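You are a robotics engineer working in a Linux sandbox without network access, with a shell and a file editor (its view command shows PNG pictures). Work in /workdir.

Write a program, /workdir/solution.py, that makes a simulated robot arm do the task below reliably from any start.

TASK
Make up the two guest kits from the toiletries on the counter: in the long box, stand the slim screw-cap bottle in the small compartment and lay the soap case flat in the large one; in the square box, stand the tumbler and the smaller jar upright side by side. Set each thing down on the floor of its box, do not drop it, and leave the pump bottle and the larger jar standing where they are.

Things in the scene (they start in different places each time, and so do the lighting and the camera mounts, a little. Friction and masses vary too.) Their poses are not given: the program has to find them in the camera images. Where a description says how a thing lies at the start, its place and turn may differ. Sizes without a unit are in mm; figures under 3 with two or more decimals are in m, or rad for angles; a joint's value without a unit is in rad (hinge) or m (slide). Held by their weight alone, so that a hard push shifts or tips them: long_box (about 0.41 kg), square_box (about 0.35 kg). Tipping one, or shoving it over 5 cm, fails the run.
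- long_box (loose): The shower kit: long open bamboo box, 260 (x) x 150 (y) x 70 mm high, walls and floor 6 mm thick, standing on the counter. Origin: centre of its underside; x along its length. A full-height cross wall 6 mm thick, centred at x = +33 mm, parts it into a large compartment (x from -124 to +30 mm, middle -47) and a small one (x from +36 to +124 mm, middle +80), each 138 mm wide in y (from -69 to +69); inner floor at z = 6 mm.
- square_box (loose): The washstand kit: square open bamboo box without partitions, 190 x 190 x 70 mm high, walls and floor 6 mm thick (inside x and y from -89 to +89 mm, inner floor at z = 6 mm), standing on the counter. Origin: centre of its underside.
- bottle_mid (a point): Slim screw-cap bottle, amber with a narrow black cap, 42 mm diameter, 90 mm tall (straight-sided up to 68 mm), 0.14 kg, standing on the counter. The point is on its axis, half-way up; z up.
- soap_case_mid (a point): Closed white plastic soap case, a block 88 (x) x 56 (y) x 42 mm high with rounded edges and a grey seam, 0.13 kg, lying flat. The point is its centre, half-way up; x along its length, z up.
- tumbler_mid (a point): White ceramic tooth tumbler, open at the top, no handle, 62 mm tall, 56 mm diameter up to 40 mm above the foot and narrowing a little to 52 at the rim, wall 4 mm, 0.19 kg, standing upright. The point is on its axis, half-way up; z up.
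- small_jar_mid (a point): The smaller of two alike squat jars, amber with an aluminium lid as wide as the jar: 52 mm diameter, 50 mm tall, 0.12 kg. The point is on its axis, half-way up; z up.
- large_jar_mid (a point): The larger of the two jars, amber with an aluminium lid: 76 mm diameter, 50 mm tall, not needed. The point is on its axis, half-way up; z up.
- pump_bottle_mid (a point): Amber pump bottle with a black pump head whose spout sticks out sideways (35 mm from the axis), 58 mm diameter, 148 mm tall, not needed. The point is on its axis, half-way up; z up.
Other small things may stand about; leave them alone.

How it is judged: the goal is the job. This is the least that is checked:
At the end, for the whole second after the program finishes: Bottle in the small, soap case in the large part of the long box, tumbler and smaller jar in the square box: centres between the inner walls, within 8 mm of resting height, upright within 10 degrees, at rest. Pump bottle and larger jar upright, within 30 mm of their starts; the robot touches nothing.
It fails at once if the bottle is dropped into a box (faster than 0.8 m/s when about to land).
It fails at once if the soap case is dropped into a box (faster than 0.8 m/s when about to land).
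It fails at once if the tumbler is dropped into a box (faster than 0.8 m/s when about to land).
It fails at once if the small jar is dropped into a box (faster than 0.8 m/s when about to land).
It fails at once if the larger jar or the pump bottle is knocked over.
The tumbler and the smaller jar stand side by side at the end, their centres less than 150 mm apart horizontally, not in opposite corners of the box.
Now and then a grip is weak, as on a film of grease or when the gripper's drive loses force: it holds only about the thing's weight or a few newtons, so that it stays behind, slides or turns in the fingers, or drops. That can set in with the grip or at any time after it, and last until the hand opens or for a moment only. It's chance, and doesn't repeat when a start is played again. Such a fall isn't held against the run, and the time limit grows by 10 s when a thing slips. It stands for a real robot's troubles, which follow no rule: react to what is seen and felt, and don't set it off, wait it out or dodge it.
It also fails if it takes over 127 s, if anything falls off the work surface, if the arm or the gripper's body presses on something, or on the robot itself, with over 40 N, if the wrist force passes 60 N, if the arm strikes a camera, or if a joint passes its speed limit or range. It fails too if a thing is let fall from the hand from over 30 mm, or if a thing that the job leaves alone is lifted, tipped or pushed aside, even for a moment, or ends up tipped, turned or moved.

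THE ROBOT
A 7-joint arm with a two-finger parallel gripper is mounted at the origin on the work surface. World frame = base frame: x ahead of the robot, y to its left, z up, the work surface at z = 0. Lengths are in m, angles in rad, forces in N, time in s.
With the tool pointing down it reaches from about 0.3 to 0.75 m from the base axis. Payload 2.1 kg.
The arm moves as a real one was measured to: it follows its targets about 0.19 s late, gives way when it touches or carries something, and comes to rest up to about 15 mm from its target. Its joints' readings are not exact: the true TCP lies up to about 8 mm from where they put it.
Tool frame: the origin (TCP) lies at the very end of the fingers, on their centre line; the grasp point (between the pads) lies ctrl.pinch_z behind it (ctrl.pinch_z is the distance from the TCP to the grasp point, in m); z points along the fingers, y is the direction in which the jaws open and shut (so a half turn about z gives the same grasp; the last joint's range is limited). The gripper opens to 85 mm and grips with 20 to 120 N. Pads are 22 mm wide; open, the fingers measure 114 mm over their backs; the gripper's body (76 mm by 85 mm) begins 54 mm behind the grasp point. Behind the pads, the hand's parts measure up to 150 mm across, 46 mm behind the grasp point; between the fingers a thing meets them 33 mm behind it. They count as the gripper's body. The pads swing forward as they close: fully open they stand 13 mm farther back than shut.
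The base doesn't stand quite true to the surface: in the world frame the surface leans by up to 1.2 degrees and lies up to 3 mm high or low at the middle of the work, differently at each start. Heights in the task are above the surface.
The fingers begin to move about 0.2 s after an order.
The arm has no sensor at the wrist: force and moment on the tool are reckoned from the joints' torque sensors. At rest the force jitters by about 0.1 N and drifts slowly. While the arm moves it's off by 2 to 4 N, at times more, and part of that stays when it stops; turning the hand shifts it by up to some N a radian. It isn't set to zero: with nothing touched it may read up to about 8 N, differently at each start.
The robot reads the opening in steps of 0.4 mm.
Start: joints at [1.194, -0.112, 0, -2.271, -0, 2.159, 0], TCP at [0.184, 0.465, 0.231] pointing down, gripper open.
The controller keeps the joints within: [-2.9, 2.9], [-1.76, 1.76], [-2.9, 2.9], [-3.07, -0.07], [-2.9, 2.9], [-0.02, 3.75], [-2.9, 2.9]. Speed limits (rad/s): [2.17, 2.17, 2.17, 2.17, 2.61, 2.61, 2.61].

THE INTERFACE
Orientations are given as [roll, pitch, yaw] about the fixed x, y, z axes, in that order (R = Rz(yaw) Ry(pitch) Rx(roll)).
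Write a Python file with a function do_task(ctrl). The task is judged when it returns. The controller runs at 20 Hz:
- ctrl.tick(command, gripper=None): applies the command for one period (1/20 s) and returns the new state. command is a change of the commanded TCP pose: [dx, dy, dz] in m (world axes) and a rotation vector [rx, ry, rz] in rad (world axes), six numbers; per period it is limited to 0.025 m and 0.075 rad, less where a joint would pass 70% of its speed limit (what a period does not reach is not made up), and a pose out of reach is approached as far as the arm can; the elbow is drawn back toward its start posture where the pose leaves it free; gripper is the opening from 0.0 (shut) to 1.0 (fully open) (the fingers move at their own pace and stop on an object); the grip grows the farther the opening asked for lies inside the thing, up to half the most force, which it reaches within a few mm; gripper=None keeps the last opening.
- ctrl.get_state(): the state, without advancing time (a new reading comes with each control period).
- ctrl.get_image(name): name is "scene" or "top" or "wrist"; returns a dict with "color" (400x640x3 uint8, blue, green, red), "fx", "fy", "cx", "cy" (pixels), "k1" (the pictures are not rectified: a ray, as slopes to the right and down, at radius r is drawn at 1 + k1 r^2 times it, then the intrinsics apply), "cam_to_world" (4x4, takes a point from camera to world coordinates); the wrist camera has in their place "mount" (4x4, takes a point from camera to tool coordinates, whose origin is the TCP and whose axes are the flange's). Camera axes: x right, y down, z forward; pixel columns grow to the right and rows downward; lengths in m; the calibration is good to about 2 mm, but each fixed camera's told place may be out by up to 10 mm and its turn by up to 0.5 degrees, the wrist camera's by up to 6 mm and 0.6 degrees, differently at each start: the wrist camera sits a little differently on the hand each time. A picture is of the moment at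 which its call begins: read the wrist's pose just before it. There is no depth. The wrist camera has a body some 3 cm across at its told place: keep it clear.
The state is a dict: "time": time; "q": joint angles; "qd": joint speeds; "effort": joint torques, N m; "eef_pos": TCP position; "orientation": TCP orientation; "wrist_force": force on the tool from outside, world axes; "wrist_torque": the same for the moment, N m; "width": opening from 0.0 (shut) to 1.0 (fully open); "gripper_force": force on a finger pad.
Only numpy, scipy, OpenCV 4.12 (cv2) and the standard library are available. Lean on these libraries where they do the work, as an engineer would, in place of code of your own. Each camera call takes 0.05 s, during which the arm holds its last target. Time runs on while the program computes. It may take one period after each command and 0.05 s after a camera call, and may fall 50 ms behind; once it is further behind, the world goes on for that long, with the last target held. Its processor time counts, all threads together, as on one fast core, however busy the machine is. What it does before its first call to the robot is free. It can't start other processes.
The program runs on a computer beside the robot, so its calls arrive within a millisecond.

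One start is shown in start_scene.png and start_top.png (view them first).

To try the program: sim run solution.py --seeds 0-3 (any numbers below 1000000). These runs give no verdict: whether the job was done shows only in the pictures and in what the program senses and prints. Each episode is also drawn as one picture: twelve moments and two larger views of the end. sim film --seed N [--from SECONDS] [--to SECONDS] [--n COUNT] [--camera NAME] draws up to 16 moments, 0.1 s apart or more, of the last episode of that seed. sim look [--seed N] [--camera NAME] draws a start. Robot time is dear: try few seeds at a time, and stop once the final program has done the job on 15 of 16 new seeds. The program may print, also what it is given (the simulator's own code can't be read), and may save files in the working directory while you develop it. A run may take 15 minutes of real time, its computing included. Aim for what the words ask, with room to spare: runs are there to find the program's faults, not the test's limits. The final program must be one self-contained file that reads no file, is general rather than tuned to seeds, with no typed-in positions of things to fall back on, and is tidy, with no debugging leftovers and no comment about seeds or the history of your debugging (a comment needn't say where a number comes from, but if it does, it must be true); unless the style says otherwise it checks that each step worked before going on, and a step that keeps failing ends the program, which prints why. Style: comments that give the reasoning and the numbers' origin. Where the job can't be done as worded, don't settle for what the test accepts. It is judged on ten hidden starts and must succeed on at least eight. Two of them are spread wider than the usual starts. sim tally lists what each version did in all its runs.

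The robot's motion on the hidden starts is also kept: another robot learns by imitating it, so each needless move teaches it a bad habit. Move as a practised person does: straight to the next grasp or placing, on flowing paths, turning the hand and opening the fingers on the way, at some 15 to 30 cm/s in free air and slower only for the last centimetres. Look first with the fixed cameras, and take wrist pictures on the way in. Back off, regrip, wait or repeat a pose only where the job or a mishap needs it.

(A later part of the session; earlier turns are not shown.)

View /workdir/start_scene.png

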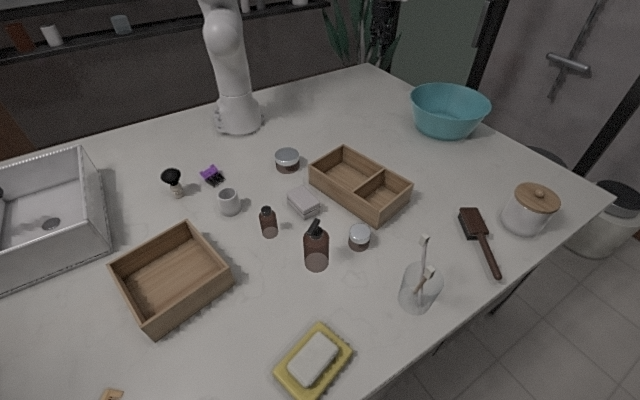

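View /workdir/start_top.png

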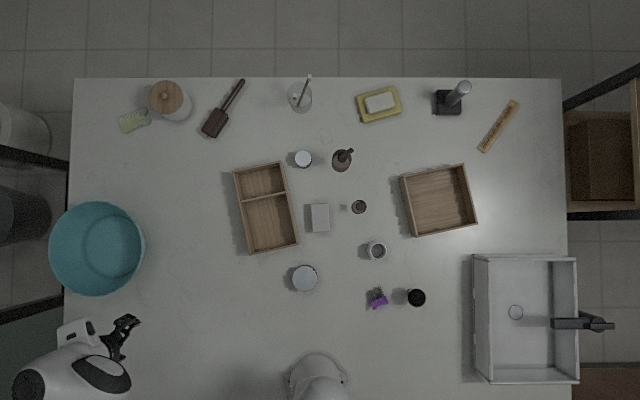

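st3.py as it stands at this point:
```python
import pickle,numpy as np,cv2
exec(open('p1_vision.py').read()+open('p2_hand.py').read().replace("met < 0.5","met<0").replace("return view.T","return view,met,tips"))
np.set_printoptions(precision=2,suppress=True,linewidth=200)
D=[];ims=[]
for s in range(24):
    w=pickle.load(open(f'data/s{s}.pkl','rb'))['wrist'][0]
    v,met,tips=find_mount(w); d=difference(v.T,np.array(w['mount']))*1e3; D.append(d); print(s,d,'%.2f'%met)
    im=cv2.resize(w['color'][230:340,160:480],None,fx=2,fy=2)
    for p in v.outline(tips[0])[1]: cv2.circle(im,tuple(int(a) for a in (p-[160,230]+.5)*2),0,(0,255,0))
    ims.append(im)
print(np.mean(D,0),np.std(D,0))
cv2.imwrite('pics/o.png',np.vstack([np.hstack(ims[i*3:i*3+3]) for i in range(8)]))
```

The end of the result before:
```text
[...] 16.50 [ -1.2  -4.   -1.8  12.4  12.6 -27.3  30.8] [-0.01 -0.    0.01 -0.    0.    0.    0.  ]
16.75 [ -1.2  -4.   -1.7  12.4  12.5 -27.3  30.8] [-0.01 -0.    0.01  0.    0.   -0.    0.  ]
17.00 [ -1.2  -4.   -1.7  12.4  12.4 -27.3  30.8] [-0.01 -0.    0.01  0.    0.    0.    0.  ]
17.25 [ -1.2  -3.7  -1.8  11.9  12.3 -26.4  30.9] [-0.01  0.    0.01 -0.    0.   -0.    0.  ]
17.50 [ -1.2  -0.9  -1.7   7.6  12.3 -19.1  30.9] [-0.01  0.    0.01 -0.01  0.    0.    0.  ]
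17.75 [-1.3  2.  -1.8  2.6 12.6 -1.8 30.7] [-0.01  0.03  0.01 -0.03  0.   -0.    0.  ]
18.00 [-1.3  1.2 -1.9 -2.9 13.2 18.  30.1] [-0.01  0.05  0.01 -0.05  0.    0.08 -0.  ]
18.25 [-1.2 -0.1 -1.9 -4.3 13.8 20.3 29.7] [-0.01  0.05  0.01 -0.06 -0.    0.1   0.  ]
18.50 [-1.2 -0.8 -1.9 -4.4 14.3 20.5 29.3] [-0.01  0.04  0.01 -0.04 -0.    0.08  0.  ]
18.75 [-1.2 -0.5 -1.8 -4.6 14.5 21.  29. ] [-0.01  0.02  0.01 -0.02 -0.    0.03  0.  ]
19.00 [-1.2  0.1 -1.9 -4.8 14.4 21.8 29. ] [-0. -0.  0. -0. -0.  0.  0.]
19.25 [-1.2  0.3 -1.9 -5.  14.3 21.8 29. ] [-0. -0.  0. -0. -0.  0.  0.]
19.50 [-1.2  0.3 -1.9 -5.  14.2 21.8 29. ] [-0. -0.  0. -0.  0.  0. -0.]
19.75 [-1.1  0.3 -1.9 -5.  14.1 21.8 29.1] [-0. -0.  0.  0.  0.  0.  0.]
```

```bash
cd /workdir; cat >> p2_hand.py <<'E'


def hand_points(opening):
    """Points on the lower outline of the hand, in the tool frame. All obstacles stand on the counter, so
    whatever clears these points clears the hand."""
    pad, tip = opening / 2, setback(opening)
    levels = [      # half width in x, distance out in y, distance behind the TCP; from the task's hand sizes
        (0.011, pad, tip), (0.011, pad + 0.0145, tip),
        (0.014, pad + 0.024, tip + 0.036), (0.020, pad + 0.008, tip + 0.042), (0.014, pad + 0.0325, tip + 0.044),
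        (0.014, max(pad + 0.0325, 0.069), 0.088)]
    points = [(k * x, side * y, -back) for x, y, back in levels for k in (-1, 0, 1) for side in (-1, 1)]
    a = np.arange(0, 2 * np.pi, np.pi / 6)
    for x, rx, ry, back, every in [(0, 0.042, 0.047, 0.073, 1),           # the gripper's body
                                   (-0.066, 0.021, 0.021, 0.122, 2),      # the camera, with its 6 mm of doubt
                                   (0, 0.060, 0.060, 0.165, 1)]:          # the flange
        points += list(np.c_[x + rx * np.cos(a), ry * np.sin(a), 0 * a - back][::every])
    return np.array(points)


def surface_points(shape):
    """Points on a toiletry's bottom and top outline, in its own frame."""
    if isinstance(shape, Round):
        a = np.arange(0, 2 * np.pi, np.pi / 6)
        outline = shape.radius * np.c_[np.cos(a), np.sin(a), 0 * a]
    else:
        outline = grid([-1, -0.5, 0, 0.5, 1], [-1, 0, 1], [0]) * shape.half
    return np.vstack([outline, outline + shape.height * UP])


def tool_pose(config):
    """Pose of the tool for configurations (x, y, z, yaw, tilt): pointing down, then tilted about the jaw axis."""
    config = np.asarray(config, float)
    c, s = np.cos(config[..., 3]), np.sin(config[..., 3])
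    ct, st = np.cos(config[..., 4]), np.sin(config[..., 4])
    T = np.zeros(config.shape[:-1] + (4, 4))
    T[..., :3, 0] = np.stack([c * ct, s * ct, st], -1)
    T[..., :3, 1] = np.stack([s, -c, 0 * c], -1)
    T[..., :3, 2] = np.stack([c * st, s * st, -ct], -1)
    T[..., :3, 3], T[..., 3, 3] = config[..., :3], 1
    return T


def swept(configs, points):
    """Points of the tool frame, placed at each of the configurations."""
    T = tool_pose(configs)
    return points @ T[:, :3, :3].transpose(0, 2, 1) + T[:, None, :3, 3]


# ---------------------------------------------------------------- obstacles and paths

class Clutter:
    """Whatever else stands on the counter: the places where both fixed cameras see something unexplained."""
    CELL, CORNER, SIZE = 0.008, np.array([0.05, -0.62, 0.0]), (112, 156, 28)

    def __init__(self, views, things):
        cells = self.CORNER + self.CELL * grid(*map(np.arange, self.SIZE))
        solid = cells[:, 2] > 0.02          # anything lower cannot be told from a shadow
        for view in views:
            smooth = cv2.GaussianBlur(view.image, (0, 0), 0.8)
            light, red, green = cv2.split(smooth)
            contrast = cv2.morphologyEx(light, cv2.MORPH_GRADIENT, np.ones((3, 3)))
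            marked = ((light < 50) | (np.hypot(red, green) > 0.22 * (light + 10)) | (contrast > 20)).astype(np.uint8)
            marked = cv2.morphologyEx(marked, cv2.MORPH_CLOSE, np.ones((5, 5)))
            for thing in things:
                hull = cv2.convexHull(view.project(apply(thing.T, surface_points(thing.shape))).astype(np.int32))
                cv2.fillConvexPoly(marked, hull, 0)
                cv2.polylines(marked, [hull], True, 0, 7)
            solid[solid] = (marked * view.usable).ravel()[view.index(view.project(cells[solid]))] > 0
        for thing in things:                # close by a known thing it is only that thing's shadow
            solid[solid] = thing.distance(cells[solid]) > 0.03
        self.heights = (solid * cells[:, 2]).reshape(self.SIZE).max(2)
        self.ground = cells.reshape(*self.SIZE, 3)[:, :, 0]
        free = cells[:, 2].reshape(self.SIZE) > np.where(self.heights > 0, self.heights, -1)[..., None]
        self.distances = ndimage.distance_transform_edt(free, sampling=self.CELL)

    def cell(self, points):
        index = np.clip(np.rint((points - self.CORNER) / self.CELL).astype(int), 0, np.array(self.SIZE) - 1)
        return tuple(np.moveaxis(index, -1, 0))

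    def distance(self, points):
        return self.distances[self.cell(points)]


SIDE_MARGIN = 0.018     # in travel, kept beside every obstacle
TOP_MARGIN = 0.034      # and above it: covers the rounding of the corners, or a thing sliding down in the fingers
TURN_ARM = 0.19         # a radian of turning takes as long as this much travel, which keeps the joints slow enough
METRIC = np.array([1, 1, 1, TURN_ARM, 1.5 * TURN_ARM])
PATH_STEP = 0.004


def upper_hull(x, y):
    hull = []
    for p in zip(x, y):
        while len(hull) > 1 and ((hull[-1][0] - hull[-2][0]) * (p[1] - hull[-2][1])
                                 >= (hull[-1][1] - hull[-2][1]) * (p[0] - hull[-2][0])):
            hull.pop()
        hull.append(p)
    return np.interp(x, *np.array(hull).T)


def plan_path(start, goal, points, obstacles, clutter, shunned=()):
    """Straight up, across just above whatever is in the way, straight down, with the corners rounded.

    The crossing bows sideways where that is shorter than climbing, or keeps a load from passing over a shunned
    thing. Returns configurations about PATH_STEP apart, with the share of the crossing done as a sixth column.
    """
    heights = ndimage.maximum_filter(clutter.heights, 5)
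    for thing in obstacles:
        outline = apply(thing.T, surface_points(thing.shape))
        near = thing.distance(clutter.ground + thing.middle()[2] * UP) < SIDE_MARGIN
        if isinstance(thing.shape, Box):
            near = Block.distance(thing.shape, apply(inverse(thing.T), clutter.ground)) < SIDE_MARGIN
        heights = np.maximum(heights, near * outline[:, 2].max())

    u = np.linspace(0, 1, 41)
    sideways = np.cross(UP, goal[:3] - start[:3])
    best = (np.inf, None)
    for bow in (0, 0.12, -0.12, 0.24, -0.24):
        cross = start + u[:, None] * (goal - start)
        cross[:, :3] += bow * np.sin(np.pi * u)[:, None] * sideways
        cross[:, 2] = 0
        p = swept(cross, points)
        lowest = (heights[clutter.cell(p)[:2]] - p[..., 2]).max(1) + TOP_MARGIN
        lowest[[0, -1]] = np.maximum(lowest[[0, -1]], [start[2], goal[2]])
        cross[:, 2] = upper_hull(u, lowest)
        line = np.vstack([start, cross, goal])
        steps = np.linalg.norm(np.diff(line, axis=0) * METRIC, axis=1)
        reach = np.hypot(cross[:, 0], cross[:, 1])
        cost = steps.sum() + 0.1 * abs(bow) + (bow != 0 and (reach.min() < 0.32 or reach.max() > 0.74))
        for thing in shunned:
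            cost += 0.15 * (np.linalg.norm(cross[:, :2] - thing.T[:2, 3], axis=1).min() < thing.shape.radius + 0.028)
        if cost < best[0]:
            best = (cost, np.c_[line, np.r_[0, u, 1]], np.r_[0, np.cumsum(steps + 1e-9)])
    _, line, along = best
    s = np.linspace(0, along[-1], int(along[-1] / PATH_STEP) + 3)
    path = np.array([np.interp(s, along, column) for column in line.T]).T
    # Mirroring the ends keeps them in place under the smoothing.
    padded = np.pad(path, ((30, 30), (0, 0)), "reflect", reflect_type="odd")
    return ndimage.gaussian_filter1d(padded, 0.022 / PATH_STEP, axis=0)[30:-30]


def straight_path(start, goal):
    n = int(np.linalg.norm((goal - start) * METRIC) / PATH_STEP) + 3
    return np.linspace(np.r_[start, 0], np.r_[goal, 1], n)


def time_path(path, creep=0.0):
    """The time at each point: 28 cm/s in free air, easing in bends and at the ends, 4 cm/s for the last `creep`."""
    x = path[:, :5] * METRIC
    ds = np.linalg.norm(np.diff(x, axis=0), axis=1) + 1e-9
    heading = np.diff(x, axis=0) / ds[:, None]
    bend = np.r_[0, np.linalg.norm(np.diff(heading, axis=0), axis=1) / ds[1:], 0]
    left = np.r_[np.cumsum(ds[::-1])[::-1], 0]
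    speed = np.minimum(0.28, np.sqrt(0.9 / (bend + 1e-6)))
    speed = np.minimum(speed, 0.04 + 3.5 * np.maximum(left - creep, 0))
    speed[0] = 0.01
    for order in (range(len(ds)), range(len(ds), 0, -1)):
        for i in order:
            j = i + order.step
            speed[j] = min(speed[j], np.sqrt(speed[i] ** 2 + 2 * 0.7 * ds[min(i, j)]))      # 0.7 m/s^2
    return np.r_[0, np.cumsum(2 * ds / (speed[:-1] + speed[1:]))]


# ---------------------------------------------------------------- the arm

PERIOD = 0.05
# Modified Denavit-Hartenberg rows (a, d, twist in quarter turns) of this arm; they reproduce its TCP readings.
LINKS = [(0, 0.333, 0), (0, 0, -1), (0, 0.316, 1), (0.0825, 0, 1), (-0.0825, 0.384, -1), (0, 0, 1), (0.088, 0, 1)]
# How far each joint trails its target because of friction; measured in free moves.
FRICTION = np.array([0.003, 0.004, 0.004, 0.008, 0.012, 0.022, 0.023])
LAG_AGES = np.arange(0.06, 0.33, 0.02)      # the arm stands at about the mean of its targets of these ages


def jacobian(q, tcp):
    T, columns = np.eye(4), []
    for angle, (a, d, twist) in zip(q, LINKS):
        T = T @ pose((a, 0, 0), (twist * np.pi / 2, 0, 0)) @ pose((0, 0, d), (0, 0, angle))
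        columns.append(np.r_[np.cross(T[:3, 2], tcp - T[:3, 3]), T[:3, 2]])
    return np.array(columns).T


class Arm:
    """Makes the measured tool pose follow a target: friction is fed forward, and what error remains against the
    arm's known lag is estimated and taken off the command."""

    def __init__(self, ctrl):
        self.ctrl = ctrl
        self.state = ctrl.get_state()
        self.command = self.target = self.pose()
        self.sent = [(self.state["time"], self.command)]
        self.error = np.zeros(6)
        self.slack = np.zeros(7)        # the side, -1..1, from which each joint was last driven
        self.opening = STROKE

    def pose(self):
        T = pose(self.state["eef_pos"])
        T[:3, :3] = Rotation.from_euler("xyz", self.state["orientation"]).as_matrix()
        return T

    def width(self):
        return self.state["width"] * STROKE

    def step(self, target, touching=False):
        """One control period. While touching, the error is the contact's doing and is not to be fought."""
        here = self.pose()
        if not touching:
            times = [t for t, _ in self.sent]
            gaps = np.array([difference(here, T) for _, T in self.sent])
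            error = [np.interp(self.state["time"] - LAG_AGES, times, g).mean() for g in gaps.T]
            self.error += 0.18 * (np.clip(error, -0.04, 0.04) - self.error)
        J = jacobian(self.state["q"], here[:3, 3])
        aim = nudged(target, -self.error)
        turned = np.linalg.pinv(J) @ difference(target, self.target)
        self.slack += np.clip(np.clip(self.slack + turned / 0.002, -1, 1) - self.slack, -0.5, 0.5)
        self.target = target
        push = J @ (FRICTION * self.slack)
        move = difference(nudged(aim, push), self.command)
        move /= max(1, np.linalg.norm(move[:3]) / 0.0245, np.linalg.norm(move[3:]) / 0.074)      # the period's limits
        self.command = nudged(self.command, move)
        self.state = self.ctrl.tick(move.tolist(), float(np.clip(self.opening / STROKE, 0, 1)))
        self.sent = self.sent[-8:] + [(self.state["time"], nudged(self.command, -push))]
E
cat > p3_task.py <<'E'


# ---------------------------------------------------------------- choosing grasps and placings

DESTINATION = {"bottle": ("long box", 1), "soap case": ("long box", 0),
               "tumbler": ("square box", 0), "small jar": ("square box", 0)}
PARTNER = {"tumbler": "small jar", "small jar": "tumbler"}
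LEFT_ALONE = ("pump bottle", "large jar")
# Height of the fingertips above a thing's foot: low enough for a good hold on the straight part of its sides,
# high enough that its top stays short of the linkage, 33 mm behind the grasp point.
TIP_HEIGHT = {"bottle": 0.043, "soap case": 0.017, "tumbler": 0.021, "small jar": 0.017}
ROOMY = 0.014           # clearance beyond which more is of no use
TIGHTEST = 0.002        # and below which a move is not tried
RELEASE_GAP = 0.012     # the jaws open by this much inside a box


def room_cost(room):
    """Lack of clearance, priced in metres of travel."""
    return 4000 * np.maximum(ROOMY - room, 0) ** 2 + 100 * (room < TIGHTEST)


def reach_cost(configs):
    """The last joint stands at about bearing minus yaw and ends at 2.9; keep well inside that and the reach."""
    wrist = np.abs(np.arctan2(configs[:, 1], configs[:, 0]) - configs[:, 3])
    flange = np.linalg.norm(swept(configs, np.array([[0, 0, -0.28]]))[:, 0, :2], axis=1)
    return 0.2 * np.maximum(wrist - 1.6, 0) + 100 * ((wrist > 2.6) | (flange < 0.27) | (flange > 0.78))


def both_ways(configs, *columns):
    """Each configuration with every whole turn of yaw that the last joint might reach."""
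    turned = np.vstack([configs + [0, 0, 0, k * 2 * np.pi, 0] for k in (-1, 0, 1)])
    keep = np.abs(turned[:, 3]) < 3.6
    return [turned[keep]] + [np.concatenate([c] * 3)[keep] for c in columns]


class Mishap(Exception):
    """Something went wrong that another try may put right."""


class Job:
    def __init__(self, ctrl):
        self.ctrl = ctrl
        self.mount = find_mount(ctrl.get_image("wrist"))
        self.fixed = {name: self.fixed_view(name) for name in ("top", "scene")}
        self.things = survey(*self.fixed.values())
        self.clutter = Clutter(self.fixed.values(), self.things.values())
        self.arm = Arm(ctrl)
        self.base = np.eye(4)           # takes the poses that the arm reads into the counter's frame
        self.located = False            # whether a wrist picture has fixed it yet
        self.blend = np.zeros(6)        # the part of the latest corrections still to be eased in
        self.config = np.r_[self.arm.pose()[:3, 3], yaw_of(self.arm.pose()), 0]
        self.held = self.grip = None    # the thing in the hand, and its pose in the tool frame
        self.grip_width = 0.0
        self.unchecked = None           # a thing just set down, to be checked on the way up

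    def fixed_view(self, name, T=None):
        shots = [self.ctrl.get_image(name) for _ in range(2)]       # the mean of two has less noise
        return View(shots, np.array(shots[0]["cam_to_world"]) if T is None else T)

    def others(self, thing):
        return [t for t in self.things.values() if t is not thing]

    def tool(self):
        return self.base @ self.arm.pose()

    # ------------------------------------------------------------ planning

    def room(self, configs, points, thing):
        """The clearance of the given tool points from everything but the thing, at each configuration."""
        p = swept(configs, points)
        # Clutter is seen only roughly and may be a shadow, so it is avoided but never rules a move out.
        room = np.maximum(self.clutter.distance(p).min(1) - 0.004, TIGHTEST)
        for other in self.others(thing):
            if other.distance(configs[:, :3]).min() < 0.2:
                room = np.minimum(room, other.distance(p).min(1))
        return room

    def spots(self, thing):
        """Where in its box a thing may go, and a price for each spot."""
        box_name, cell = DESTINATION[thing.name]
        box = self.things[box_name]
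        if thing.name not in PARTNER:
            return apply(box.T, np.array([[box.shape.cells[cell][0], 0, Box.FLOOR]])), np.zeros(1)
        # 39 mm off the middle shares the spare room evenly between the two things and the walls.
        offsets = [(0.039, 0), (-0.039, 0), (0, 0.039), (0, -0.039), *grid([-0.048, 0.048], [-0.048, 0.048])]
        spots, price = apply(box.T, np.c_[offsets, np.full(8, Box.FLOOR)]), np.repeat([0, 0.5], 4)
        partner = self.things[PARTNER[thing.name]]
        if self.in_place(partner):
            price = price + 100 * (np.linalg.norm(spots - partner.T[:3, 3], axis=1) > 0.125)
        return spots, price

    def in_place(self, thing):
        box_name, cell = DESTINATION[thing.name]
        box = self.things[box_name]
        x, *half = box.shape.cells[cell]
        p = apply(inverse(box.T), thing.middle())
        return thing.T[2, 2] > 0.99 and rectangle_distance(p[0] - x, p[1], half) < 0.005 - thing.shape.width / 2

    def placings(self, thing, grip):
        """The hand configurations that stand the thing, held as `grip`, in its box, and the cost of each."""
        spots, price = self.spots(thing)
        # The soap case goes in square to the walls; a round thing may face any way.
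        step = np.pi / 2 if isinstance(thing.shape, Block) else np.pi / 8
        yaws = wrap(yaw_of(self.things[DESTINATION[thing.name][0]].T) + np.arange(0, 2 * np.pi, step))
        configs = np.c_[np.repeat(spots, len(yaws), 0), np.tile(yaws, len(spots)),
                        np.full(len(spots) * len(yaws), np.arctan2(grip[0, 2], -grip[2, 2]))]
        configs[:, :3] -= tool_pose(configs)[:, :3, :3] @ grip[:3, 3]
        # The load's lower outline is raised off the box's floor, which it is meant to touch.
        load = apply(grip, np.maximum(surface_points(thing.shape), [-1, -1, 0.025]))
        room = self.room(configs, np.vstack([hand_points(thing.shape.width + RELEASE_GAP), load]), thing)
        configs, cost = both_ways(configs, room_cost(room) + np.repeat(price, len(yaws)))
        return configs, cost + reach_cost(configs)

    def best_grasp(self, thing):
        """The cheapest way to take a thing, its placing included: (cost, configuration, opening).

        The plain grasp, centred and straight down, is taken whenever it has room; a narrower opening, a higher
        hold, a shift along the soap case or a tilt are for the tight spots.
        """
        is_block = isinstance(thing.shape, Block)
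        yaws = wrap(yaw_of(thing.T) + np.arange(0, 2 * np.pi, np.pi if is_block else np.pi / 18))
        variants = grid([0.022, 0.014], [0, 0.007], [0, 0.014, -0.014] if is_block else [0], [0, 0.25, -0.25, 0.45, -0.45])
        prices = np.abs(variants - variants[0]) @ [10, 10, 6, 0.8]
        best = (np.inf, None, None)
        for i in np.argsort(prices):
            if prices[i] + 0.25 > best[0] - self.least_cost(thing):
                break
            gap, higher, shift, tilt = variants[i]
            opening = thing.shape.width + gap
            configs = np.c_[np.tile(thing.T[:3, 3], (len(yaws), 1)), yaws, np.full(len(yaws), tilt)]
            configs[:, :2] += shift * np.c_[np.cos(yaws), np.sin(yaws)]
            configs[:, 2] += TIP_HEIGHT[thing.name] + higher + self.ctrl.pinch_z
            configs[:, :3] += tool_pose(configs)[:, :3, 2] * (self.ctrl.pinch_z + setback(thing.shape.width))
            cost = room_cost(self.room(configs, hand_points(opening), thing)) + prices[i]
            places, place_cost = self.placings(thing, inverse(tool_pose(configs[0])) @ thing.T)
            configs, cost = both_ways(configs, cost)
            onward = place_cost + self.travel(configs[:, None], places)
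            cost = cost + reach_cost(configs) + self.travel(self.config, configs) + onward.min(1)
            if cost.min() < best[0]:
                best = (cost.min(), configs[cost.argmin()], opening)
        return best

    def least_cost(self, thing):
        """The straight way to the thing and on to its box, which no grasp can undercut."""
        return (np.linalg.norm(thing.T[:2, 3] - self.config[:2])
                + np.linalg.norm(self.spots(thing)[0] - thing.T[:3, 3], axis=1).min())

    @staticmethod
    def travel(a, b):
        return np.linalg.norm((a - b)[..., :2], axis=-1) + 0.08 * np.abs(a - b)[..., 3]

    def next_grasp(self, todo):
        """The nearest thing with room for the fingers comes first, which makes room for the hemmed-in ones."""
        best = (50, None)
        for thing in todo:
            cost, config, opening = self.best_grasp(thing)
            cost -= np.linalg.norm(self.spots(thing)[0] - thing.T[:3, 3], axis=1).min()
            if cost < best[0]:
                best = (cost, thing, config, opening)
        if best[1] is None:
            raise Failure("no room for the fingers at the " + " or the ".join(t.name for t in todo))
        return best[1:]

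    # ------------------------------------------------------------ looking from the wrist

    def wrist_view(self):
        self.arm.state = self.ctrl.get_state()
        view = View([self.ctrl.get_image("wrist")], self.mount)
        # The hand fills the picture below its fingertips, except for the gap between the pads.
        pad, tip = self.arm.width() / 2 - 0.002, -setback(self.arm.width())
        (left, row), (right, _), (_, palm) = view.project(
            np.array([[-0.013, pad, tip], [-0.013, -pad, tip], [0.011, 0, tip - 0.022]])).astype(int)
        view.usable[palm:] = view.usable[row:, :left] = view.usable[row:, right:] = 0
        view.T = self.tool() @ self.mount
        return view

    def locate(self, view):
        """Correct the hand's place in the map, and the map itself, from a wrist picture."""
        load = []
        if self.held:
            self.held.T = self.tool() @ self.grip
            load = [self.held]
        things = [t for t in self.others(self.held) if t is not self.unchecked and self.in_sight(view, t)]
        saved = [(body, body.T) for body in (view, *things)]
        if self.located:
            met, count = fit([view], things, [0.003] * 3 + [0.005] * 3, LEVEL * [0.001, 0.001, 0, 0, 0, 0.01], (6, 3, 2), load)
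        elif sum(isinstance(t.shape, Round) for t in things) >= 2 or len(things) >= 3:
            # At first the errors of the arm and of the fixed cameras add up to some 2 cm.
            slide_camera(view, things, 0.024, 0.003, (-0.008, 0, 0.008))
            met, count = fit([view], things, [0.008] * 3 + [0.012] * 3, FIXED, (6, 4, 2), load)
        else:
            return False
        LOG("locate", self.arm.state["time"], self.located, [t.name[:2] for t in things], met, count, difference(view.T @ inverse(self.mount), self.tool()) * 1e3)
        if met < 0.45 or count < 40:
            for body, T in saved:
                body.T = T
            return False
        self.base = view.T @ inverse(self.mount) @ inverse(self.arm.pose())
        self.located = True
        return True

    @staticmethod
    def in_sight(view, thing):
        points = apply(thing.T, surface_points(thing.shape))
        return view.usable.ravel()[view.index(view.project(points))].sum() >= 4

    def shows(self, view, thing):
        """Whether the picture shows the thing where the map has it; None if too little of it is in view."""
        _, pixels, normals, wood = view.outline(thing, self.things.values())
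        shown = view.usable.ravel()[view.index(pixels)] > 0
        if shown.sum() < max(15, 0.5 * len(shown)):
            return None
        offset, weight = view.edge_offsets(pixels[shown], normals[shown], wood[shown], 4)
        LOG("shows", thing.name, np.mean((np.abs(offset) < 2.5) & (weight > 0.3)), shown.sum())
        return np.mean((np.abs(offset) < 2.5) & (weight > 0.3)) > 0.35

    # ------------------------------------------------------------ moving

    def hold(self, touching=False):
        """One period with the target at self.config."""
        self.blend *= 0.7
        self.arm.step(nudged(inverse(self.base) @ tool_pose(self.config), self.blend), touching)
        TRACE(self)

    def halt(self):
        """Make the place where the hand is now its target."""
        self.config = np.r_[self.tool()[:3, 3], self.config[3:]]
        self.blend[:3] = 0

    def force(self):
        return np.array(self.arm.state["wrist_force"])

    def follow(self, path, anchor=None, on_picture=None, on_step=None, creep=0.0):
        """Run along a path, taking wrist pictures on the way and bending its end after the anchor's new pose.

        on_step(share of the crossing done, height above the end) may return True to end the move there.
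        """
        times = time_path(path, creep)
        planned = anchor.T if anchor else None
        shift = np.zeros(5)
        start, pictured, forces = self.ctrl.get_state()["time"], -np.inf, [self.force()] * 10
        clock = 0.0
        while clock < times[-1]:
            # After a picture the path catches up, but never by more than one period's limit.
            clock = min(clock + 1.7 * PERIOD, self.ctrl.get_state()["time"] - start + PERIOD)
            point = np.array([np.interp(clock, times, column) for column in path.T])
            self.config = point[:5] + point[5] * shift
            self.hold()
            height = self.tool()[2, 3] - path[-1, 2]
            if on_step and on_step(point[5], height):
                return
            # The force reading wanders by some N in motion, so only a quick, large change is a knock.
            forces = forces[1:] + [self.force()]
            if np.linalg.norm(forces[-1] - np.median(forces, 0)) > 12:
                self.halt()
                raise Mishap("the hand met something")
            if on_picture and self.arm.state["time"] > pictured + 0.38 and times[-1] - clock > 0.25 and clock > 0.45:
                view = self.wrist_view()
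                pictured = self.arm.state["time"]
                before = inverse(self.base) @ tool_pose(self.config)
                on_picture(view, point[5], height)
                if anchor:
                    turn = wrap(yaw_of(anchor.T) - yaw_of(planned)) if isinstance(anchor.shape, Block) else 0
                    shift = np.r_[apply(anchor.T @ inverse(planned), path[-1, :3]) - path[-1, :3], turn, 0]
                self.config = point[:5] + point[5] * shift
                self.blend += difference(before, inverse(self.base) @ tool_pose(self.config))

    def go(self, goal, **options):
        points = np.vstack([hand_points(self.arm.width()), hand_points(options.pop("opening", self.arm.opening))])
        self.follow(plan_path(self.config, goal, points, self.things.values(), self.clutter), **options)

    def pick(self, thing, config, opening):
        seen = None

        def on_step(share, height):
            if share > 0.03:            # clear of the last box, the jaws take their next opening
                self.arm.opening = opening

        def on_picture(view, share, height):
            nonlocal seen
            self.locate(view)
            self.check_placed(view)
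            if self.located and not seen:
                seen = self.shows(view, thing)
            if share > 0.97 and not seen:
                self.halt()
                raise Mishap(f"the {thing.name} is not where it was seen")

        self.go(config, opening=opening, anchor=thing, on_picture=on_picture, on_step=on_step)
        for _ in range(20):             # the fingers start 0.2 s after the order, by when the last 4 mm are done
            if np.linalg.norm(self.tool()[:3, 3] - self.config[:3]) < 0.004:
                break
            self.hold()
        self.arm.opening = thing.shape.width - 0.010        # deep enough for the full grip, but no snapping shut
        for _ in range(20):
            self.hold(touching=self.arm.state["gripper_force"] > 0)
            if self.arm.state["gripper_force"] > 25:
                break
        LOG("grip", thing.name, self.arm.state["time"], self.arm.width() * 1e3, self.arm.state["gripper_force"], (inverse(self.tool()) @ thing.T)[:3, 3] * 1e3)
        if self.arm.state["gripper_force"] <= 25 or abs(self.arm.width() - thing.shape.width) > 0.005:
            raise Mishap(f"no firm grip on the {thing.name}")
        # The jaws centre the thing and square it up; its height and its place along the pads stay.
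        tool = self.tool()
        thing.T = pose(thing.T[:3, 3], np.arctan2(tool[0, 1], -tool[1, 1]) * UP)
        self.held, self.grip, self.grip_width = thing, inverse(tool) @ thing.T, self.arm.width()
        self.grip[1, 3] = 0

    def check_placed(self, view):
        thing = self.unchecked
        if thing and self.in_sight(view, thing):
            fit([view], [thing], FIXED, LEVEL * [0.004, 0.004, 0, 0, 0, 0.05], (8, 4, 2), self.others(thing))
            LOG("placed", thing.name, self.shows(view, thing), apply(inverse(self.things[DESTINATION[thing.name][0]].T), thing.T[:3, 3]) * 1e3)
            self.unchecked = None

    def place(self):
        thing = self.held
        box = self.things[DESTINATION[thing.name][0]]
        configs, cost = self.placings(thing, self.grip)
        goal = configs[np.argmin(cost + self.travel(self.config, configs))] - [0, 0, 0.010, 0, 0]
        points = np.vstack([hand_points(self.grip_width), apply(self.grip, surface_points(thing.shape))])
        path = plan_path(self.config, goal, points, self.others(thing), self.clutter, [self.things[n] for n in LEFT_ALONE])
        lifts = []

        def on_step(share, height):
            if self.arm.width() < self.grip_width - 0.005:
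                self.halt()
                raise Mishap(f"the {thing.name} slipped from the fingers")
            lifts.append(self.force()[2])
            return share > 0.98 and height < 0.035 and lifts[-1] - np.median(lifts[-10:]) > 3.5

        def on_picture(view, share, height):
            self.locate(view)
            self.held.T = self.tool() @ self.grip
            self.shows(view, thing)

        self.follow(path, box, on_picture, on_step, creep=0.016)
        for _ in range(8):
            if on_step(1, 0):
                break
            self.hold(touching=True)
        LOG("down", thing.name, self.arm.state["time"], (self.tool() @ self.grip)[2, 3] * 1e3, np.round(lifts[-12:], 1))
        self.halt()
        self.arm.opening = self.grip_width + RELEASE_GAP
        for _ in range(20):
            self.hold(touching=True)
            if self.arm.width() > self.grip_width + RELEASE_GAP / 2:
                break
        T = self.tool() @ self.grip
        thing.T = pose((*T[:2, 3], Box.FLOOR), yaw_of(T) * UP)
        self.held, self.unchecked = None, thing

    def run(self):
        todo = [self.things[n] for n in DESTINATION]
        while todo:
            thing, config, opening = self.next_grasp(todo)
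            LOG("next", thing.name, self.ctrl.get_state()["time"], config, opening, self.room(config[None], hand_points(opening), thing))
            self.pick(thing, config, opening)
            self.place()
            todo.remove(thing)
        self.follow(straight_path(self.config, self.config + [0, 0, 0.11, 0, 0]))
        for _ in range(4):
            self.hold()
        view = self.wrist_view()
        self.locate(view)
        self.check_placed(view)


def do_task(ctrl):
    try:
        Job(ctrl).run()
    except Failure as why:
        print("Stopped:", why)
E
cat > dbg.py <<'E'

import pickle,os,time,traceback
np.set_printoptions(precision=2,suppress=True,linewidth=200)
REC={'trace':[],'pics':[],'log':[]}
def LOG(*a):
    s=' '.join('%.2f'%x if isinstance(x,float) else str(x) for x in a); REC['log'].append(s)
    if a[0] not in ('locate','shows'): print(s)
def TRACE(j):
    REC['trace'].append((j.arm.state,j.config.copy(),j.tool(),j.arm.target,j.arm.command,j.arm.error.copy(),j.arm.slack.copy(),j.arm.opening))
_do=do_task
class Spy:
    def __init__(s,c): s.c=c; s.pinch_z=c.pinch_z; s.tick=c.tick; s.get_state=c.get_state
    def get_image(s,n):
        st=s.c.get_state(); i=s.c.get_image(n); j=REC.get('job')
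        REC['pics'].append((n,st,i,None if j is None or not hasattr(j,'grip') else (j.base,j.mount,{k:t.T for k,t in j.things.items()},j.held and j.held.name,j.grip))); return i
_init=Job.__init__
def init(s,c): REC['job']=s; _init(s,c)
Job.__init__=init
def do_task(ctrl):
    try: _do(Spy(ctrl))
    except Exception: print(traceback.format_exc())
    print('end',ctrl.get_state()['time'])
    j=REC.pop('job',None)
    if hasattr(j,'clutter'): REC['clutter']=j.clutter.heights
    pickle.dump(REC,open('runs/r%d_%d.pkl'%(time.time(),os.getpid()),'wb'))
E
mkdir -p runs; cat > mk.sh <<'E'
cat p1_vision.py p2_hand.py p3_task.py dbg.py > dev.py
cat p1_vision.py p2_hand.py p3_task.py | grep -v -E '^\s*(LOG|TRACE)\(' > solution.py
E
sh mk.sh; cat > plan_t.py <<'E'
import pickle,time,numpy as np,cv2,sys
import dev as S
class C:
    pinch_z=.0187
    def __init__(s,d): s.d=d; s.k=0
    def get_image(s,n): s.k+=1; return s.d[n][s.k%len(s.d[n])]
    def get_state(s): return s.d['state']
ims=[]
for s in eval(sys.argv[1]):
    t0=time.process_time(); j=S.Job(C(pickle.load(open(f'data/s{s}.pkl','rb')))); o='%2d %.1fs '%(s,time.process_time()-t0)
    im=cv2.applyColorMap((j.clutter.heights*1200).clip(0,255).astype(np.uint8),cv2.COLORMAP_HOT)
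    for t in j.things.values(): im[t.distance(j.clutter.ground+.03*S.UP)<0.002]=(255,128,0)
    ims.append(cv2.resize(im[::-1,::-1],None,fx=2.5,fy=2.5,interpolation=0))
    todo=[j.things[n] for n in S.DESTINATION]
    while todo:
        t0=time.process_time(); th,c,op=j.next_grasp(todo); dt=time.process_time()-t0
        r=j.room(c[None],S.hand_points(op),th)[0]; dy=c[3]-j.config[3]
        th.T=S.pose(th.T[:3,3],c[3]*S.UP); g=S.inverse(S.tool_pose(c))@th.T; cf,cost=j.placings(th,g); k=np.argmin(cost+j.travel(c,cf)); j.config=cf[k]; th.T=S.tool_pose(cf[k])@g
        o+='| %s %3.0fms r%2.0f g%2.0f t%.2f y%+.1f%+.1f c%.2f '%(th.name[:2],dt*1e3,r*1e3,(op-th.shape.width)*1e3,c[4],dy,cf[k,3]-c[3],cost[k]); todo.remove(th)
    print(o)
if len(ims)==24: cv2.imwrite('pics/o.png',np.vstack([np.hstack(ims[i*4:i*4+4]) for i in range(6)]))
E
OMP_NUM_THREADS=1 python3 plan_t.py "range(24)"
```

View /workdir/pics/o.png

```text
 0 3.2s | tu  95ms r18 g22 t0.00 y+0.0+0.1 c0.04 | sm  90ms r21 g22 t0.25 y-2.4+0.0 c0.00 | bo  35ms r 4 g22 t0.00 y+0.2+0.1 c0.02 | so  30ms r11 g14 t0.00 y+0.7+1.3 c0.18 
 1 3.0s | sm  36ms r14 g22 t0.00 y+0.2+0.1 c0.00 | bo 104ms r60 g22 t0.00 y-0.6-0.2 c0.00 | so 118ms r14 g22 t-0.25 y-0.4-1.6 c0.05 | tu  99ms r 7 g22 t0.00 y+2.0+0.4 c0.40 
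 2 2.8s | sm 142ms r14 g22 t0.00 y-0.7+0.3 c0.01 | bo 120ms r13 g22 t0.00 y+0.0-0.8 c0.00 | tu 105ms r12 g22 t0.00 y-1.9-0.1 c0.00 | so  78ms r 4 g22 t0.00 y+1.1+2.0 c0.05 
 3 2.6s | tu  27ms r26 g22 t0.00 y+0.0+0.1 c0.00 | bo  34ms r69 g22 t0.00 y-0.8-0.1 c0.00 | sm  27ms r12 g22 t0.00 y-1.1+1.6 c0.01 | so  16ms r20 g22 t-0.25 y-0.2-2.3 c0.05 
 4 3.2s | tu  14ms r30 g22 t0.00 y+0.0+0.1 c0.03 | sm   9ms r13 g22 t0.00 y-0.3-0.1 c0.01 | bo   4ms r14 g22 t0.00 y-0.1-0.8 c0.00 | so   7ms r14 g22 t0.00 y+1.3-0.1 c0.05 
 5 3.3s | bo  26ms r19 g22 t0.00 y-0.1-0.8 c0.00 | so  22ms r12 g22 t0.00 y-0.7-1.3 c0.05 | sm  34ms r 7 g22 t0.00 y+2.8+0.2 c0.00 | tu  73ms r14 g22 t-0.25 y-0.0+0.0 c0.58 
 6 3.2s | bo  58ms r49 g22 t0.00 y-0.7-0.2 c0.00 | sm  38ms r36 g22 t0.00 y+0.0-0.1 c0.01 | tu  57ms r17 g22 t0.00 y-0.8+0.0 c0.02 | so   2ms r22 g22 t0.00 y+0.9+1.1 c0.05 
 7 3.5s | tu  48ms r25 g22 t0.00 y+0.0+0.2 c0.02 | bo  93ms r15 g22 t0.00 y-0.2-1.0 c0.00 | so  61ms r25 g22 t0.00 y-1.2-0.8 c0.05 | sm  80ms r 4 g22 t0.00 y+1.4-0.6 c0.01 
 8 3.8s | bo  27ms r30 g22 t0.00 y-0.5-0.1 c0.00 | tu  34ms r 7 g22 t0.00 y+0.1+0.4 c0.02 | so  31ms r14 g22 t0.00 y-0.5+1.1 c0.05 | sm  43ms r 4 g22 t0.00 y-0.7+0.0 c0.02 
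 9 3.3s | tu  20ms r33 g22 t0.00 y+0.0+0.3 c0.02 | bo  15ms r38 g22 t0.00 y-0.1-0.8 c0.00 | sm   9ms r17 g22 t0.00 y+0.8+0.1 c0.01 | so  10ms r12 g14 t0.00 y-1.4-1.5 c0.05 
10 3.4s | sm 112ms r30 g22 t0.00 y+0.2+0.0 c0.06 | tu 135ms r32 g22 t0.00 y-0.0+0.0 c0.09 | bo  97ms r72 g22 t0.00 y+0.3+0.4 c0.40 | so  87ms r 4 g14 t0.00 y+0.3-1.1 c0.05 
11 3.0s | bo 129ms r39 g22 t0.00 y-1.0-0.1 c0.00 | tu 122ms r14 g22 t0.25 y+0.8+0.0 c0.00 | so 116ms r 7 g14 t0.00 y+0.6-0.3 c0.05 | sm  78ms r 2 g22 t0.00 y-0.2-0.1 c0.02 
12 3.4s | bo  14ms r20 g22 t0.00 y-1.0-0.0 c0.00 | tu  10ms r17 g22 t0.00 y-0.5+0.1 c0.00 | sm   6ms r19 g22 t0.00 y-0.1+0.1 c0.00 | so   1ms r11 g22 t0.00 y-0.7-0.8 c0.05 
13 3.1s | sm 151ms r21 g22 t0.00 y+0.0-0.0 c0.00 | bo 168ms r 4 g22 t0.00 y+0.2-1.2 c0.00 | so 116ms r 7 g22 t-0.25 y-0.3-1.7 c0.05 | tu  29ms r14 g22 t0.25 y+0.2-0.3 c0.15 
14 2.9s | bo  13ms r46 g22 t0.00 y-0.5-0.0 c0.00 | sm   9ms r19 g22 t0.00 y+0.2+0.5 c0.01 | tu  28ms r32 g22 t0.25 y+0.1-0.1 c0.02 | so   2ms r19 g22 t0.00 y-2.3-0.3 c0.05 
15 2.6s | tu  73ms r14 g22 t0.00 y-0.8-0.1 c0.02 | sm  47ms r 7 g22 t0.00 y-0.5+0.1 c0.00 | bo  37ms r13 g22 t0.00 y+0.1+0.1 c0.40 | so  33ms r23 g22 t0.00 y-0.1+1.3 c0.40 
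16 2.6s | tu  78ms r42 g22 t0.00 y+0.2+0.0 c0.02 | bo  74ms r31 g22 t0.00 y-1.1-0.1 c0.00 | sm  48ms r50 g22 t0.00 y+0.6+0.5 c0.01 | so  60ms r 7 g22 t0.25 y-1.4-1.7 c0.05 
17 3.4s | tu  73ms r35 g22 t0.00 y+0.0+0.0 c0.05 | bo  66ms r16 g22 t0.25 y-0.0-0.9 c0.00 | sm  48ms r12 g22 t0.25 y-1.4-0.1 c0.00 | so  11ms r19 g22 t0.00 y-0.3+2.9 c0.05 
18 2.7s | sm  16ms r21 g22 t0.00 y+0.2+0.2 c0.00 | bo  10ms r17 g22 t0.00 y-0.9-0.6 c0.00 | so   8ms r14 g22 t0.00 y+0.3+0.9 c0.07 | tu   4ms r36 g22 t0.00 y-0.4+0.4 c0.02 
19 2.4s | bo  40ms r37 g22 t0.00 y-0.8-0.3 c0.00 | tu  39ms r12 g22 t0.00 y+0.1-0.1 c0.00 | sm  35ms r59 g22 t0.00 y-0.0+0.0 c0.00 | so  29ms r10 g22 t-0.25 y+1.0+0.2 c0.12 
20 2.5s | tu 161ms r24 g22 t0.00 y+0.0+0.3 c0.02 | bo 147ms r13 g22 t0.00 y-0.3-0.8 c0.00 | so  86ms r14 g22 t0.00 y+0.2+1.0 c0.18 | sm  69ms r 2 g22 t0.00 y-0.4+0.3 c0.01 
Traceback (most recent call last):
  File "/workdir/plan_t.py", line 16, in <module>
    t0=time.process_time(); th,c,op=j.next_grasp(todo); dt=time.process_time()-t0
                                    ~~~~~~~~~~~~^^^^^^
  File "/workdir/dev.py", line 950, in next_grasp
    raise Failure("no room for the fingers at the " + " or the ".join(t.name for t in todo))
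dev.Failure: no room for the fingers at the soap case
```

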